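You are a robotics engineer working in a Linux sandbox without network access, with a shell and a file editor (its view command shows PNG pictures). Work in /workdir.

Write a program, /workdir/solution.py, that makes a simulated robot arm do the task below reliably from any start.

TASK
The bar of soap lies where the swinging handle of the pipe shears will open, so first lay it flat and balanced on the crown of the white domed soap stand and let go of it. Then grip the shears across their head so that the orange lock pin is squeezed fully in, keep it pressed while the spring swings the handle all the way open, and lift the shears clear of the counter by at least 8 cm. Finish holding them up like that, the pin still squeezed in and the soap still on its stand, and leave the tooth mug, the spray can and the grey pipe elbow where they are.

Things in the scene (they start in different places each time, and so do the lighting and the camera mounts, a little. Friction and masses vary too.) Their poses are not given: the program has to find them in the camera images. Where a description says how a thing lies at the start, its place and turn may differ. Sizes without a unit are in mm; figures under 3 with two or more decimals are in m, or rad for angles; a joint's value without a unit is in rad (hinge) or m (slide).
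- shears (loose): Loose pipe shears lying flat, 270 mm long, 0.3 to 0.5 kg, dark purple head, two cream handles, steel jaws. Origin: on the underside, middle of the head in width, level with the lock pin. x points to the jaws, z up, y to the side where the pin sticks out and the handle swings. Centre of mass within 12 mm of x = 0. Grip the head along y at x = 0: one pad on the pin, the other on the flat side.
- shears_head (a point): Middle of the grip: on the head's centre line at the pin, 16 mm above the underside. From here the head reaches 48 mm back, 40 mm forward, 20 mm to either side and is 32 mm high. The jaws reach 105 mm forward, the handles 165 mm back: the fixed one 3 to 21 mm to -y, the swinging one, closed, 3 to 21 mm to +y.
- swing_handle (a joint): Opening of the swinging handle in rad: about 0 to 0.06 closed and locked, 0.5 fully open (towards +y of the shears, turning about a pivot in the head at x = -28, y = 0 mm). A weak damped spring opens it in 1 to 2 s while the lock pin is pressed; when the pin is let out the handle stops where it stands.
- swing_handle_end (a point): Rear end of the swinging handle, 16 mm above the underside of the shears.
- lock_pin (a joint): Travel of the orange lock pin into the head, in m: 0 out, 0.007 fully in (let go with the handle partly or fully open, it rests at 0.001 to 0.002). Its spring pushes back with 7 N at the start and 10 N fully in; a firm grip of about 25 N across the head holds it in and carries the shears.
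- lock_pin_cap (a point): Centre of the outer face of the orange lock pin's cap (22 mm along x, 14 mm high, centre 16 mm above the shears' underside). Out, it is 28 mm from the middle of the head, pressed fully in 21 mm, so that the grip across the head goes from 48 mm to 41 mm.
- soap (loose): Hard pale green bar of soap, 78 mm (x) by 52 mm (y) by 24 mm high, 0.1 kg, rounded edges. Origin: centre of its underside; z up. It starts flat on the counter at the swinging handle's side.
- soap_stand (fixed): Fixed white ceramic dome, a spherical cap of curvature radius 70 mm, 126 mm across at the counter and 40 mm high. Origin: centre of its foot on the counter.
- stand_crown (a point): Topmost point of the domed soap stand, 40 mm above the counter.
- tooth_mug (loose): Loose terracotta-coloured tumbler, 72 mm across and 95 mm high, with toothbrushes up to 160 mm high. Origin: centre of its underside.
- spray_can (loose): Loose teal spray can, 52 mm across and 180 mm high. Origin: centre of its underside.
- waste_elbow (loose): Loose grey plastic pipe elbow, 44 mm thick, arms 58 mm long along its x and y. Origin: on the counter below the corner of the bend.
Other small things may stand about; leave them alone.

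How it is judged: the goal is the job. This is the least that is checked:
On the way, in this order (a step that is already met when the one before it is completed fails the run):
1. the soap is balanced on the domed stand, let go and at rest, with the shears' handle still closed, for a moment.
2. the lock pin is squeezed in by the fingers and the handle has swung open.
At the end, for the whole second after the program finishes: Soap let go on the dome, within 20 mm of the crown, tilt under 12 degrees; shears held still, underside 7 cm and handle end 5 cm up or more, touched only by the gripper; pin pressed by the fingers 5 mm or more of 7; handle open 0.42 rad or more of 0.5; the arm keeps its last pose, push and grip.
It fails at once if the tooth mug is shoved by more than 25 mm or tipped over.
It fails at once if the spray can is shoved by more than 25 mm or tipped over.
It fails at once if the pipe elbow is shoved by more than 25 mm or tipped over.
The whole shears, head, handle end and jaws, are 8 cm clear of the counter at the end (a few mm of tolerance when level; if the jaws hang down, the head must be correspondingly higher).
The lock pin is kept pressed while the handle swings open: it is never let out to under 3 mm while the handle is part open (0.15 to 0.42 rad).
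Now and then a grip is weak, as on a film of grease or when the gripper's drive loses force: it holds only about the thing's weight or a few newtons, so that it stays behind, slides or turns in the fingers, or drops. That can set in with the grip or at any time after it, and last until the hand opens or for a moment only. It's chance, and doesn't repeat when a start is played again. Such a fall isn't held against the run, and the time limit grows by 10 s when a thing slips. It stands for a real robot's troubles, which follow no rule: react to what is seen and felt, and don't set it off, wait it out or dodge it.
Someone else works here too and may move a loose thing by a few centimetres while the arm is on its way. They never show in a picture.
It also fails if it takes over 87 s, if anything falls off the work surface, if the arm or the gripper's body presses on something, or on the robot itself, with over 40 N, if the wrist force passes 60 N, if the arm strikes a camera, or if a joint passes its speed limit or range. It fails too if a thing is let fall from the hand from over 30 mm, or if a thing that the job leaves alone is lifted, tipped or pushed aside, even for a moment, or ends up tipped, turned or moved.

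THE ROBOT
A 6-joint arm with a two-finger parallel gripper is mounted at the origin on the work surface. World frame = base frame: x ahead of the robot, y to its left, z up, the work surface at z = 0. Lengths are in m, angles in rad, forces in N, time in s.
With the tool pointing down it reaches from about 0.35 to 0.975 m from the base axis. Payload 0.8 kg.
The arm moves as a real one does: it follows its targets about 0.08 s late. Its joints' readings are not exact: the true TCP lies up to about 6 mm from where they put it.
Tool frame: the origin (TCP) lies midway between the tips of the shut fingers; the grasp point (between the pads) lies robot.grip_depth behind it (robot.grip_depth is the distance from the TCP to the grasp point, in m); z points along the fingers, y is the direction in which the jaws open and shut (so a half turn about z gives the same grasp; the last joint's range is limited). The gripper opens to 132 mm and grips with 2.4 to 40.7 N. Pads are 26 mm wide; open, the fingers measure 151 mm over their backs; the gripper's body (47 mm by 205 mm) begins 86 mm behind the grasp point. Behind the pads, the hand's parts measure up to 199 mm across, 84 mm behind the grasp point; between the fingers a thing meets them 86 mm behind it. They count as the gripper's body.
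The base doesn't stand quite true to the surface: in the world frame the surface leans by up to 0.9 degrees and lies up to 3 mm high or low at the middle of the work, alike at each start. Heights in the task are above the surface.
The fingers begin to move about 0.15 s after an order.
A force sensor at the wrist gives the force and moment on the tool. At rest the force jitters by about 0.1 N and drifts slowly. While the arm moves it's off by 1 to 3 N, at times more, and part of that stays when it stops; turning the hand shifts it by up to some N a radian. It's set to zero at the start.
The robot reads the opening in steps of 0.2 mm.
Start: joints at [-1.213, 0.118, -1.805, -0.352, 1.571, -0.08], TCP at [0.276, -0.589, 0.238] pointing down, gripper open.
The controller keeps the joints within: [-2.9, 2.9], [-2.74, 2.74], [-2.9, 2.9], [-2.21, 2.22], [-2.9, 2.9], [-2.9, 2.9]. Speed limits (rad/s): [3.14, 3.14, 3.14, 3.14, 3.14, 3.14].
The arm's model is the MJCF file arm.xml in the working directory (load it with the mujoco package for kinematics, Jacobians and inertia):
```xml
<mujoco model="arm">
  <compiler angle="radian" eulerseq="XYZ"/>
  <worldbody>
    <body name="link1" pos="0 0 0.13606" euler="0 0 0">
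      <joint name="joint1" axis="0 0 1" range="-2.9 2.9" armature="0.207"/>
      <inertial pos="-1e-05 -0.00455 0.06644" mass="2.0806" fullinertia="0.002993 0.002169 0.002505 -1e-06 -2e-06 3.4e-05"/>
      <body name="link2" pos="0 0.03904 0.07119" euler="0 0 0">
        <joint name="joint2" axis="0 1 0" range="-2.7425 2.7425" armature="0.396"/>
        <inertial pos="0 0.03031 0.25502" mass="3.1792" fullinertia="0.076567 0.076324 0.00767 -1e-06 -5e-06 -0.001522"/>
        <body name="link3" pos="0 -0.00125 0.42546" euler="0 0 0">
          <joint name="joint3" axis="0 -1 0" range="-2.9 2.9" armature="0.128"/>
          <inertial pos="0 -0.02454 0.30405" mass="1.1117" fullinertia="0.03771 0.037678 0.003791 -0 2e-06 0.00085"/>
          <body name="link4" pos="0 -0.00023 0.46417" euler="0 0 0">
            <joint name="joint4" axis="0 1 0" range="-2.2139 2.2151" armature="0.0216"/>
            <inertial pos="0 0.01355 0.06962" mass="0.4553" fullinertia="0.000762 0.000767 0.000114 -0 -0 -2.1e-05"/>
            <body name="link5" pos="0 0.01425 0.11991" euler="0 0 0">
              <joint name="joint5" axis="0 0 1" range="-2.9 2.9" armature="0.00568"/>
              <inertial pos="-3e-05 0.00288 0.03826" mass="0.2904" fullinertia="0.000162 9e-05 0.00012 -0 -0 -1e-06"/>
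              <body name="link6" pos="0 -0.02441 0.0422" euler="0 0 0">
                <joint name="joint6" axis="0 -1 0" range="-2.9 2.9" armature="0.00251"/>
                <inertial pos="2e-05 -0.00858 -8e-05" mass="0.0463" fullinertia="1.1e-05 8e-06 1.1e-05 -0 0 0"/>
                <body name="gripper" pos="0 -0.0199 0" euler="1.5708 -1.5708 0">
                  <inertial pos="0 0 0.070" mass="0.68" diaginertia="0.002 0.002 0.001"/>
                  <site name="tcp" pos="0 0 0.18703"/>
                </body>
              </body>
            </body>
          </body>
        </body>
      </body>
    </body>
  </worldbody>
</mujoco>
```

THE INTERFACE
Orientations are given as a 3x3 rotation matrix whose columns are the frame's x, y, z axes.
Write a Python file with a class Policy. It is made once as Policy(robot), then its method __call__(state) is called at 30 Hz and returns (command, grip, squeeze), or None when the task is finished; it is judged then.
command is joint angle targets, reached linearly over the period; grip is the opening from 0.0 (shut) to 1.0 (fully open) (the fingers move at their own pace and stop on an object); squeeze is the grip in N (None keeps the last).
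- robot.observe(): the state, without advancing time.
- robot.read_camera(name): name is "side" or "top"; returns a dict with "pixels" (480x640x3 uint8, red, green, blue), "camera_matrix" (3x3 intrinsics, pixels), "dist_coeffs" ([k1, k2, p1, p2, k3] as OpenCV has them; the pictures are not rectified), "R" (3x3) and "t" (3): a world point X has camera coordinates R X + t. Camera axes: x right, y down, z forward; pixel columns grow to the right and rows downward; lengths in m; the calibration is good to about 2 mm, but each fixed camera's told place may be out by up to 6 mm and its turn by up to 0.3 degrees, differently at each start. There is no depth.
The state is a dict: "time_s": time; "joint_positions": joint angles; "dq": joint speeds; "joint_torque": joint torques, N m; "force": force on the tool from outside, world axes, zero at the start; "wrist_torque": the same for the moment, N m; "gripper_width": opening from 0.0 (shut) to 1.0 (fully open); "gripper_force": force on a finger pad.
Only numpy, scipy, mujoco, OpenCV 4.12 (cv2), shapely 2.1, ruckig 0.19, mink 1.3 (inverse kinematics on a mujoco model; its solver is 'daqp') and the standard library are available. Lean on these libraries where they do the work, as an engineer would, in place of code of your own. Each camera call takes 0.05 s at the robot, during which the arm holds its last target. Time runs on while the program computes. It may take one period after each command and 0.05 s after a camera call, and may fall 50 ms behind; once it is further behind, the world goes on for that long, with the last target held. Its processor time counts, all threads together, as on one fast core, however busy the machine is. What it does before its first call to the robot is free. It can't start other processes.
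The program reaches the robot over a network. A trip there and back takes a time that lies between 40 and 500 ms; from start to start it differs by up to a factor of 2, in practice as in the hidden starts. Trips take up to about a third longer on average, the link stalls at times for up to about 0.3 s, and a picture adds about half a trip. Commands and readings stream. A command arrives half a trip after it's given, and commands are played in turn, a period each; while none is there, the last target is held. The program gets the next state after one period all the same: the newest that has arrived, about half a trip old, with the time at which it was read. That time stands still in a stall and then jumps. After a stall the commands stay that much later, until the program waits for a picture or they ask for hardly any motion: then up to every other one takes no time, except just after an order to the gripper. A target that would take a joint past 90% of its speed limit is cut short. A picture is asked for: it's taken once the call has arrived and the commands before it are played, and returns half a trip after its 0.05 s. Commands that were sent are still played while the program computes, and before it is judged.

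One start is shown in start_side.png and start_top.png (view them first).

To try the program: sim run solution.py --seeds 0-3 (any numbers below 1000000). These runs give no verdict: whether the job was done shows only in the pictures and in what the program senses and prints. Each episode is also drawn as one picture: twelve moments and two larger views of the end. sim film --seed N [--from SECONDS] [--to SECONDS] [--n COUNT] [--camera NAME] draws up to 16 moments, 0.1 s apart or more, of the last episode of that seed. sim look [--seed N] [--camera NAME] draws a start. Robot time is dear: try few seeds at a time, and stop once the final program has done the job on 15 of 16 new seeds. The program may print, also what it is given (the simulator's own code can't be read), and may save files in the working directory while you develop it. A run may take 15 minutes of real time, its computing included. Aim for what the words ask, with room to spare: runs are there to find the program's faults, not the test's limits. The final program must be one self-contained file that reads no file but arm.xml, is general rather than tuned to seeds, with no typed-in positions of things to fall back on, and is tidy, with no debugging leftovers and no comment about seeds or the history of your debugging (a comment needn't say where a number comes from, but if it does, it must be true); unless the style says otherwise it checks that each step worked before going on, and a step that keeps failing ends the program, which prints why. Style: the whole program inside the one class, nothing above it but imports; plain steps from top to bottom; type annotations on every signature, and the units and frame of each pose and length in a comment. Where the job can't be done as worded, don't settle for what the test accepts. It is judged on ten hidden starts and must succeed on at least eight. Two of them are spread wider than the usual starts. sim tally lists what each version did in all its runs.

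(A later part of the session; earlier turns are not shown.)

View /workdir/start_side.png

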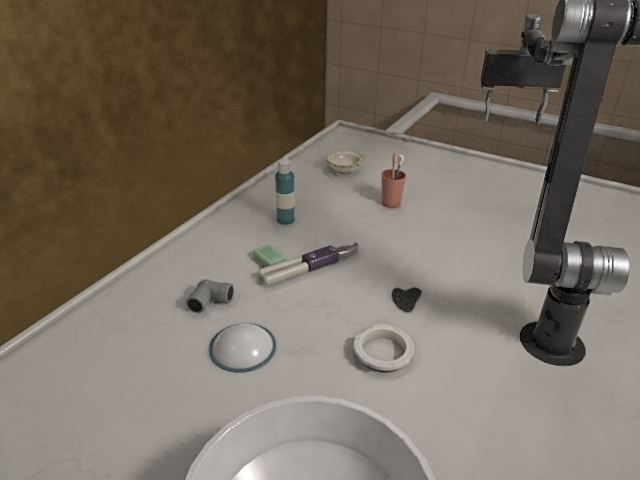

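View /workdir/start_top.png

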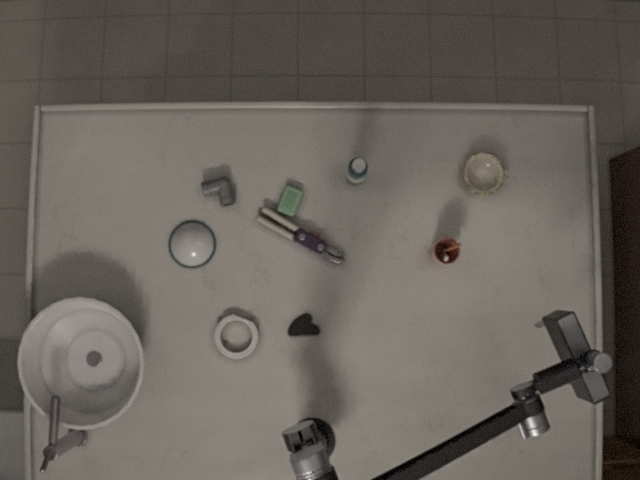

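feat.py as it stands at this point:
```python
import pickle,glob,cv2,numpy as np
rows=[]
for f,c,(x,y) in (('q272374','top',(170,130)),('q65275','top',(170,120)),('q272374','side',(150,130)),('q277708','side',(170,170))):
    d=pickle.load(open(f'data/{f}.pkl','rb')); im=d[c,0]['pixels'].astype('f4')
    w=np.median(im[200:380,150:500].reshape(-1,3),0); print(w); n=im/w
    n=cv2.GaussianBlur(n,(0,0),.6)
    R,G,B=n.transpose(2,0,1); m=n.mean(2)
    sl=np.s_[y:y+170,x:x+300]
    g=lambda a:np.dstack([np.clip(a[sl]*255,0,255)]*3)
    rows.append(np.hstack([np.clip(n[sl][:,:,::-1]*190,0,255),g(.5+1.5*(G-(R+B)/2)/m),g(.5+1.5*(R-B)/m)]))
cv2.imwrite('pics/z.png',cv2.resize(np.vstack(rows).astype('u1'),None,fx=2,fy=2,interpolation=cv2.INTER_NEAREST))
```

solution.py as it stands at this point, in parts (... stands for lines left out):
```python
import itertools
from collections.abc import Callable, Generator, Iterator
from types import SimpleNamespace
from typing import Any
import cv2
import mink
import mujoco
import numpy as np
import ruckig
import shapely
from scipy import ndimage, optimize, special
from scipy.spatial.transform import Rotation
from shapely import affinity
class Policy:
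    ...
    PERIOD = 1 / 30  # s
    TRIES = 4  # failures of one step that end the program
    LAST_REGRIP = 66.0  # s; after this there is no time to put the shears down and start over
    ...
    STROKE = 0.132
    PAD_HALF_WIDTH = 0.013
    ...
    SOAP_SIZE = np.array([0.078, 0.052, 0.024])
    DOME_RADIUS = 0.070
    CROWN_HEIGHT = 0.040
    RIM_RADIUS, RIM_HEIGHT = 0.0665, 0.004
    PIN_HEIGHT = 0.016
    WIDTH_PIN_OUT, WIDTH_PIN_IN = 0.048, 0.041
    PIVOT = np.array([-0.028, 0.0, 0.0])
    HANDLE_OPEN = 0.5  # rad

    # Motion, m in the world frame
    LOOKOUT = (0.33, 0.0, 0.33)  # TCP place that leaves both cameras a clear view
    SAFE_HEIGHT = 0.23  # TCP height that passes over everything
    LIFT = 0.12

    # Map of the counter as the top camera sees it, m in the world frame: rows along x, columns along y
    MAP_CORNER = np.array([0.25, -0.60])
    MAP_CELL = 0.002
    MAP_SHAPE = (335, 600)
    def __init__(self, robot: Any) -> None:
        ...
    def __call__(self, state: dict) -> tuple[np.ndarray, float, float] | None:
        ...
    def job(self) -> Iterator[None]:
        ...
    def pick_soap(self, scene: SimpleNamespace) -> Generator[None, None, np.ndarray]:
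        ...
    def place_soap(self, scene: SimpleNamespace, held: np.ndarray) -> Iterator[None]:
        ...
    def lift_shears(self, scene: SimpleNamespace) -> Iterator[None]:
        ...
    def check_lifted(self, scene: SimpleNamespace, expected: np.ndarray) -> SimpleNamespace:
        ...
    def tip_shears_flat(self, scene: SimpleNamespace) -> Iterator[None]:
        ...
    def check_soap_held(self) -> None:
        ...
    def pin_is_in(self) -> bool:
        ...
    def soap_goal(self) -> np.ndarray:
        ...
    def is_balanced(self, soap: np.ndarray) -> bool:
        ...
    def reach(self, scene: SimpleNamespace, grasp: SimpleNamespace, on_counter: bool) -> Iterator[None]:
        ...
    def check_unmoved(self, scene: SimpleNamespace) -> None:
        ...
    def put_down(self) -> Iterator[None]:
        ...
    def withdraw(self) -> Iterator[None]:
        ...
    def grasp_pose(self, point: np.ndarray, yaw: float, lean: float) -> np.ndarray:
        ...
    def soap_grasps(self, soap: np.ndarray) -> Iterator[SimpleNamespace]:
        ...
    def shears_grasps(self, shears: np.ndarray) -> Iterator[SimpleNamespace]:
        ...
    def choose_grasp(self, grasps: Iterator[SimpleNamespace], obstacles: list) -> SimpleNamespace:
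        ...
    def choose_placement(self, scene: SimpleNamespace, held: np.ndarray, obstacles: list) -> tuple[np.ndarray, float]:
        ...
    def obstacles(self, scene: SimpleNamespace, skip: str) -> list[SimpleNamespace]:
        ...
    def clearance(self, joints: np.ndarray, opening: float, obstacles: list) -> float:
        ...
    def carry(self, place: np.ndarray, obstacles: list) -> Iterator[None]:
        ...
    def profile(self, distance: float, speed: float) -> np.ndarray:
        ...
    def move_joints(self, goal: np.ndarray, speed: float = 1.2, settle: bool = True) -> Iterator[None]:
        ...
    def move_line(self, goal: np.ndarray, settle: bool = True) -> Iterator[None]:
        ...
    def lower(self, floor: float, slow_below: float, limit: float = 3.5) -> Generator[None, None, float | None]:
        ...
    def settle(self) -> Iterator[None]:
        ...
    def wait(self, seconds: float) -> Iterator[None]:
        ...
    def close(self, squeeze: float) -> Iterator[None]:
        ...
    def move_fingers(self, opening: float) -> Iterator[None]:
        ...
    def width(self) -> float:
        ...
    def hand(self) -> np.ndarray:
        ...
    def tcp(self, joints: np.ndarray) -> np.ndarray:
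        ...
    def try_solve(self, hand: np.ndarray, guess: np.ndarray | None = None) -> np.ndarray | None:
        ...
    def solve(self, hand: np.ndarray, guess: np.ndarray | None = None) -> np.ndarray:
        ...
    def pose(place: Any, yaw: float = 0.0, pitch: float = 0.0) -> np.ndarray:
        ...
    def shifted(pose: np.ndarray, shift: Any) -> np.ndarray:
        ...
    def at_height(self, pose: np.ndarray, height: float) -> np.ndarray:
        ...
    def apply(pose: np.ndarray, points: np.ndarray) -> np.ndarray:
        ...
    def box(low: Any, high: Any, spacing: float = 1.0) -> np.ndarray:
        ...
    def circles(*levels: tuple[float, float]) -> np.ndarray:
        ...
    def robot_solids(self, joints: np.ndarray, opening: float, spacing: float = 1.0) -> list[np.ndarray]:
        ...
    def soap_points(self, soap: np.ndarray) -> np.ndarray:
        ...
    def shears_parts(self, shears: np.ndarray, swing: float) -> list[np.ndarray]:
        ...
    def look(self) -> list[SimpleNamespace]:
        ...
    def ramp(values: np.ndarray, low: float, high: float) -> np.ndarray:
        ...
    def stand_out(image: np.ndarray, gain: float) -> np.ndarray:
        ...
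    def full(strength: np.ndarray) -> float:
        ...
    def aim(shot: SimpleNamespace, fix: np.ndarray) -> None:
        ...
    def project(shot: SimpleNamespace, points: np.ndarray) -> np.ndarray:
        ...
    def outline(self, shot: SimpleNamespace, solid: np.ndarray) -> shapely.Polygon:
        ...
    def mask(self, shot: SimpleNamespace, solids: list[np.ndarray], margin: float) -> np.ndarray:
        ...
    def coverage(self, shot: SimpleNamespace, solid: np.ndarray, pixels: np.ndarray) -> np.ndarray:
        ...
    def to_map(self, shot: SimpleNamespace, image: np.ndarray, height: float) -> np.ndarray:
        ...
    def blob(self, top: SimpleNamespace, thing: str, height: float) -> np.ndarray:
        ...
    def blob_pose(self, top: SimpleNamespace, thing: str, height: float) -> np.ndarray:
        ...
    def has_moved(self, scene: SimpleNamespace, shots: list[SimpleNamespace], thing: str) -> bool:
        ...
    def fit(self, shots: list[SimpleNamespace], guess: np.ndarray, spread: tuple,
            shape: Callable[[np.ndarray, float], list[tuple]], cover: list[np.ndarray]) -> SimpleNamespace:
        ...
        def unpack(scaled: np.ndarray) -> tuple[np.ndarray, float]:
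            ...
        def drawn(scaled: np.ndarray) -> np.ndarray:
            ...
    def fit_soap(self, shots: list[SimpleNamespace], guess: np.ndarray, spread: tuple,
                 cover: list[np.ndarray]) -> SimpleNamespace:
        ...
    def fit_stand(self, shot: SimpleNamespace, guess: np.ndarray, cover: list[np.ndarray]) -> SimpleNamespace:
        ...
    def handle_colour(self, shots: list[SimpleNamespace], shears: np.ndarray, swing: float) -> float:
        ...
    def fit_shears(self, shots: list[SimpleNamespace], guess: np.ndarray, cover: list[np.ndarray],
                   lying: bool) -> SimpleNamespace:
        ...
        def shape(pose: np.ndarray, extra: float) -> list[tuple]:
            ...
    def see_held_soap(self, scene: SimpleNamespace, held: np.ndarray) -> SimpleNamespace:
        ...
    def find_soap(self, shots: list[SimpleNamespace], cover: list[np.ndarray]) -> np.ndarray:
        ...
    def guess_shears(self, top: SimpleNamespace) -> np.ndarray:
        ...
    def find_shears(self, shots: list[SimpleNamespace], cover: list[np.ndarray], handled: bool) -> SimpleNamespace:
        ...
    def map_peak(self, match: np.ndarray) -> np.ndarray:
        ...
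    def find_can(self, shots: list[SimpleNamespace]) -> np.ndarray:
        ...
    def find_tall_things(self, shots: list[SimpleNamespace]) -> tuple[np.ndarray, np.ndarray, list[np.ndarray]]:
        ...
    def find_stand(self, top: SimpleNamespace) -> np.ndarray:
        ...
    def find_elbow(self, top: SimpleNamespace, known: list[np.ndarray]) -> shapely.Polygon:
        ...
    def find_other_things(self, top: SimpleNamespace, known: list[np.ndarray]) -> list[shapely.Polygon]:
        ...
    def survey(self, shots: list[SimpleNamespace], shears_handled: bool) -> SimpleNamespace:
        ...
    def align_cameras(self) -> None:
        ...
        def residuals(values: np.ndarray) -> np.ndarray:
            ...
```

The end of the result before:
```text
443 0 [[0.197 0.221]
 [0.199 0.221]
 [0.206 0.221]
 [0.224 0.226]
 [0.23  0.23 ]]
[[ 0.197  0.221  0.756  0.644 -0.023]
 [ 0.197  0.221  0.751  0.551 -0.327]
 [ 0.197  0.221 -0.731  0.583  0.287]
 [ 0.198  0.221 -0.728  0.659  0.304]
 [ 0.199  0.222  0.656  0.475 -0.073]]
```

```bash
cd /workdir; sed -i 's/SAFE_HEIGHT = 0.23 /SAFE_HEIGHT = 0.25 /' solution.py; sim run solution.py --seeds 100-103; sim run solution.py --seeds 104-107
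```

```text
seed 100: ran (45.93 s, 2.94 s of it while the program computed)
  peaks (forces smoothed over 0.04 s; joint_speed as a share of its limit): {'wrist_N': 7.56, 'joint_speed': 0.72}
  printed:
    Done: soap 1.8 mm off the crown, shears 120 mm clear, handle open 0.50 rad, grip 40.5 mm wide.
seed 101: ran (42.58 s, 2.75 s of it while the program computed)
  peaks (forces smoothed over 0.04 s; joint_speed as a share of its limit): {'wrist_N': 6.44, 'joint_speed': 0.71}
  printed:
    Done: soap 0.5 mm off the crown, shears 117 mm clear, handle open 0.50 rad, grip 40.8 mm wide.
seed 102: ran (42.39 s, 2.72 s of it while the program computed)
  peaks (forces smoothed over 0.04 s; joint_speed as a share of its limit): {'wrist_N': 7.96, 'joint_speed': 0.71}
  printed:
    Done: soap 1.2 mm off the crown, shears 122 mm clear, handle open 0.51 rad, grip 40.5 mm wide.
seed 103: ran (41.55 s, 2.65 s of it while the program computed)
  peaks (forces smoothed over 0.04 s; joint_speed as a share of its limit): {'wrist_N': 6.23, 'joint_speed': 0.74}
  printed:
    Done: soap 1.2 mm off the crown, shears 114 mm clear, handle open 0.49 rad, grip 40.3 mm wide.
seed 100 drawn, picture: /workdir/pics/film_42_100.png
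seed 101 drawn, picture: /workdir/pics/film_42_101.png
seed 102 drawn, picture: /workdir/pics/film_42_102.png
seed 103 drawn, picture: /workdir/pics/film_42_103.png
4 run
seed 104: ran (42.45 s, 2.73 s of it while the program computed)
  peaks (forces smoothed over 0.04 s; joint_speed as a share of its limit): {'wrist_N': 5.62, 'joint_speed': 0.72}
  printed:
    Done: soap 2.7 mm off the crown, shears 112 mm clear, handle open 0.50 rad, grip 40.5 mm wide.
seed 105: ran (46.82 s, 2.97 s of it while the program computed)
  peaks (forces smoothed over 0.04 s; joint_speed as a share of its limit): {'wrist_N': 9.72, 'joint_speed': 0.7}
  printed:
    Done: soap 2.0 mm off the crown, shears 115 mm clear, handle open 0.49 rad, grip 40.5 mm wide.
seed 106: ran (43.36 s, 2.64 s of it while the program computed)
  peaks (forces smoothed over 0.04 s; joint_speed as a share of its limit): {'wrist_N': 10.99, 'joint_speed': 0.71}
  printed:
    Done: soap 1.2 mm off the crown, shears 117 mm clear, handle open 0.51 rad, grip 40.5 mm wide.
seed 107: ran (42.97 s, 2.88 s of it while the program computed)
  peaks (forces smoothed over 0.04 s; joint_speed as a share of its limit): {'wrist_N': 13.44, 'joint_speed': 0.73}
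  printed:
    Done: soap 1.4 mm off the crown, shears 118 mm clear, handle open 0.50 rad, grip 40.5 mm wide.
seed 104 drawn, picture: /workdir/pics/film_46_104.png
seed 105 drawn, picture: /workdir/pics/film_46_105.png
seed 106 drawn, picture: /workdir/pics/film_46_106.png
seed 107 drawn, picture: /workdir/pics/film_46_107.png
4 run
```

```bash
cd /workdir; sim run solution.py --seeds 108-111; sim run solution.py --seeds 112-115
```

```text
seed 108: ran (43.83 s, 2.66 s of it while the program computed)
  peaks (forces smoothed over 0.04 s; joint_speed as a share of its limit): {'wrist_N': 6.05, 'joint_speed': 0.72}
  printed:
    Done: soap 1.7 mm off the crown, shears 119 mm clear, handle open 0.50 rad, grip 40.5 mm wide.
seed 109: ran (55.92 s, 3.51 s of it while the program computed)
  peaks (forces smoothed over 0.04 s; joint_speed as a share of its limit): {'wrist_N': 6.51, 'joint_speed': 0.7}
  printed:
    At 34.8 s, step with the shears: the can has been moved.
    Done: soap 3.9 mm off the crown, shears 119 mm clear, handle open 0.50 rad, grip 40.5 mm wide.
seed 110: ran (44.37 s, 2.91 s of it while the program computed)
  peaks (forces smoothed over 0.04 s; joint_speed as a share of its limit): {'wrist_N': 6.71, 'joint_speed': 0.7}
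  printed:
    Done: soap 1.9 mm off the crown, shears 117 mm clear, handle open 0.48 rad, grip 40.5 mm wide.
seed 111: ran (49.41 s, 4.31 s of it while the program computed)
  peaks (forces smoothed over 0.04 s; joint_speed as a share of its limit): {'wrist_N': 9.35, 'joint_speed': 0.72}
  printed:
    Done: soap 1.5 mm off the crown, shears 118 mm clear, handle open 0.49 rad, grip 40.8 mm wide.
seed 108 drawn, picture: /workdir/pics/film_50_108.png
seed 109 drawn, picture: /workdir/pics/film_50_109.png
seed 110 drawn, picture: /workdir/pics/film_50_110.png
seed 111 drawn, picture: /workdir/pics/film_50_111.png
4 run
seed 112: ran (43.01 s, 2.66 s of it while the program computed)
  peaks (forces smoothed over 0.04 s; joint_speed as a share of its limit): {'wrist_N': 10.33, 'joint_speed': 0.71}
  printed:
    Done: soap 1.3 mm off the crown, shears 116 mm clear, handle open 0.50 rad, grip 40.5 mm wide.
seed 113: ran (41.37 s, 2.68 s of it while the program computed)
  peaks (forces smoothed over 0.04 s; joint_speed as a share of its limit): {'wrist_N': 9.01, 'joint_speed': 0.72}
  printed:
    Done: soap 1.2 mm off the crown, shears 119 mm clear, handle open 0.50 rad, grip 40.5 mm wide.
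seed 114: ran (50.16 s, 3.59 s of it while the program computed)
  peaks (forces smoothed over 0.04 s; joint_speed as a share of its limit): {'wrist_N': 7.36, 'joint_speed': 0.72}
  printed:
    Done: soap 2.1 mm off the crown, shears 119 mm clear, handle open 0.50 rad, grip 40.3 mm wide.
seed 115: ran (42.13 s, 2.64 s of it while the program computed)
  peaks (forces smoothed over 0.04 s; joint_speed as a share of its limit): {'wrist_N': 7.93, 'joint_speed': 0.71}
  printed:
    Done: soap 1.9 mm off the crown, shears 115 mm clear, handle open 0.50 rad, grip 40.5 mm wide.
seed 112 drawn, picture: /workdir/pics/film_54_112.png
seed 113 drawn, picture: /workdir/pics/film_54_113.png
seed 114 drawn, picture: /workdir/pics/film_54_114.png
seed 115 drawn, picture: /workdir/pics/film_54_115.png
4 run
```

```bash
cd /workdir; sim film --seed 109 --from 28 --to 39 --n 16 --camera side; python - <<'E'
import cv2,glob,numpy as np
T=[]
for s in range(100,116):
    im=cv2.imread(glob.glob(f'pics/film_*_{s}.png')[0]); a=cv2.resize(im[:225,:300],(600,450),interpolation=cv2.INTER_CUBIC); b=im[675:,600:]
    t=np.hstack([a[70:380,110:440],b[70:380,110:440]]).copy(); cv2.putText(t,str(s),(5,20),0,.7,(0,255,255),2); T.append(t)
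T+=[T[0]*0]*2
cv2.imwrite('pics/z.png',np.clip(1.25*np.vstack([np.hstack(T[i*3:i*3+3]) for i in range(6)]),0,255).astype('u1'))
E
ls -t pics | head -3
```

View /workdir/pics/z.png

View /workdir/pics/film_50_109.png

```text
picture: /workdir/pics/part_2_109.png
z.png
part_2_109.png
film_54_115.png
```

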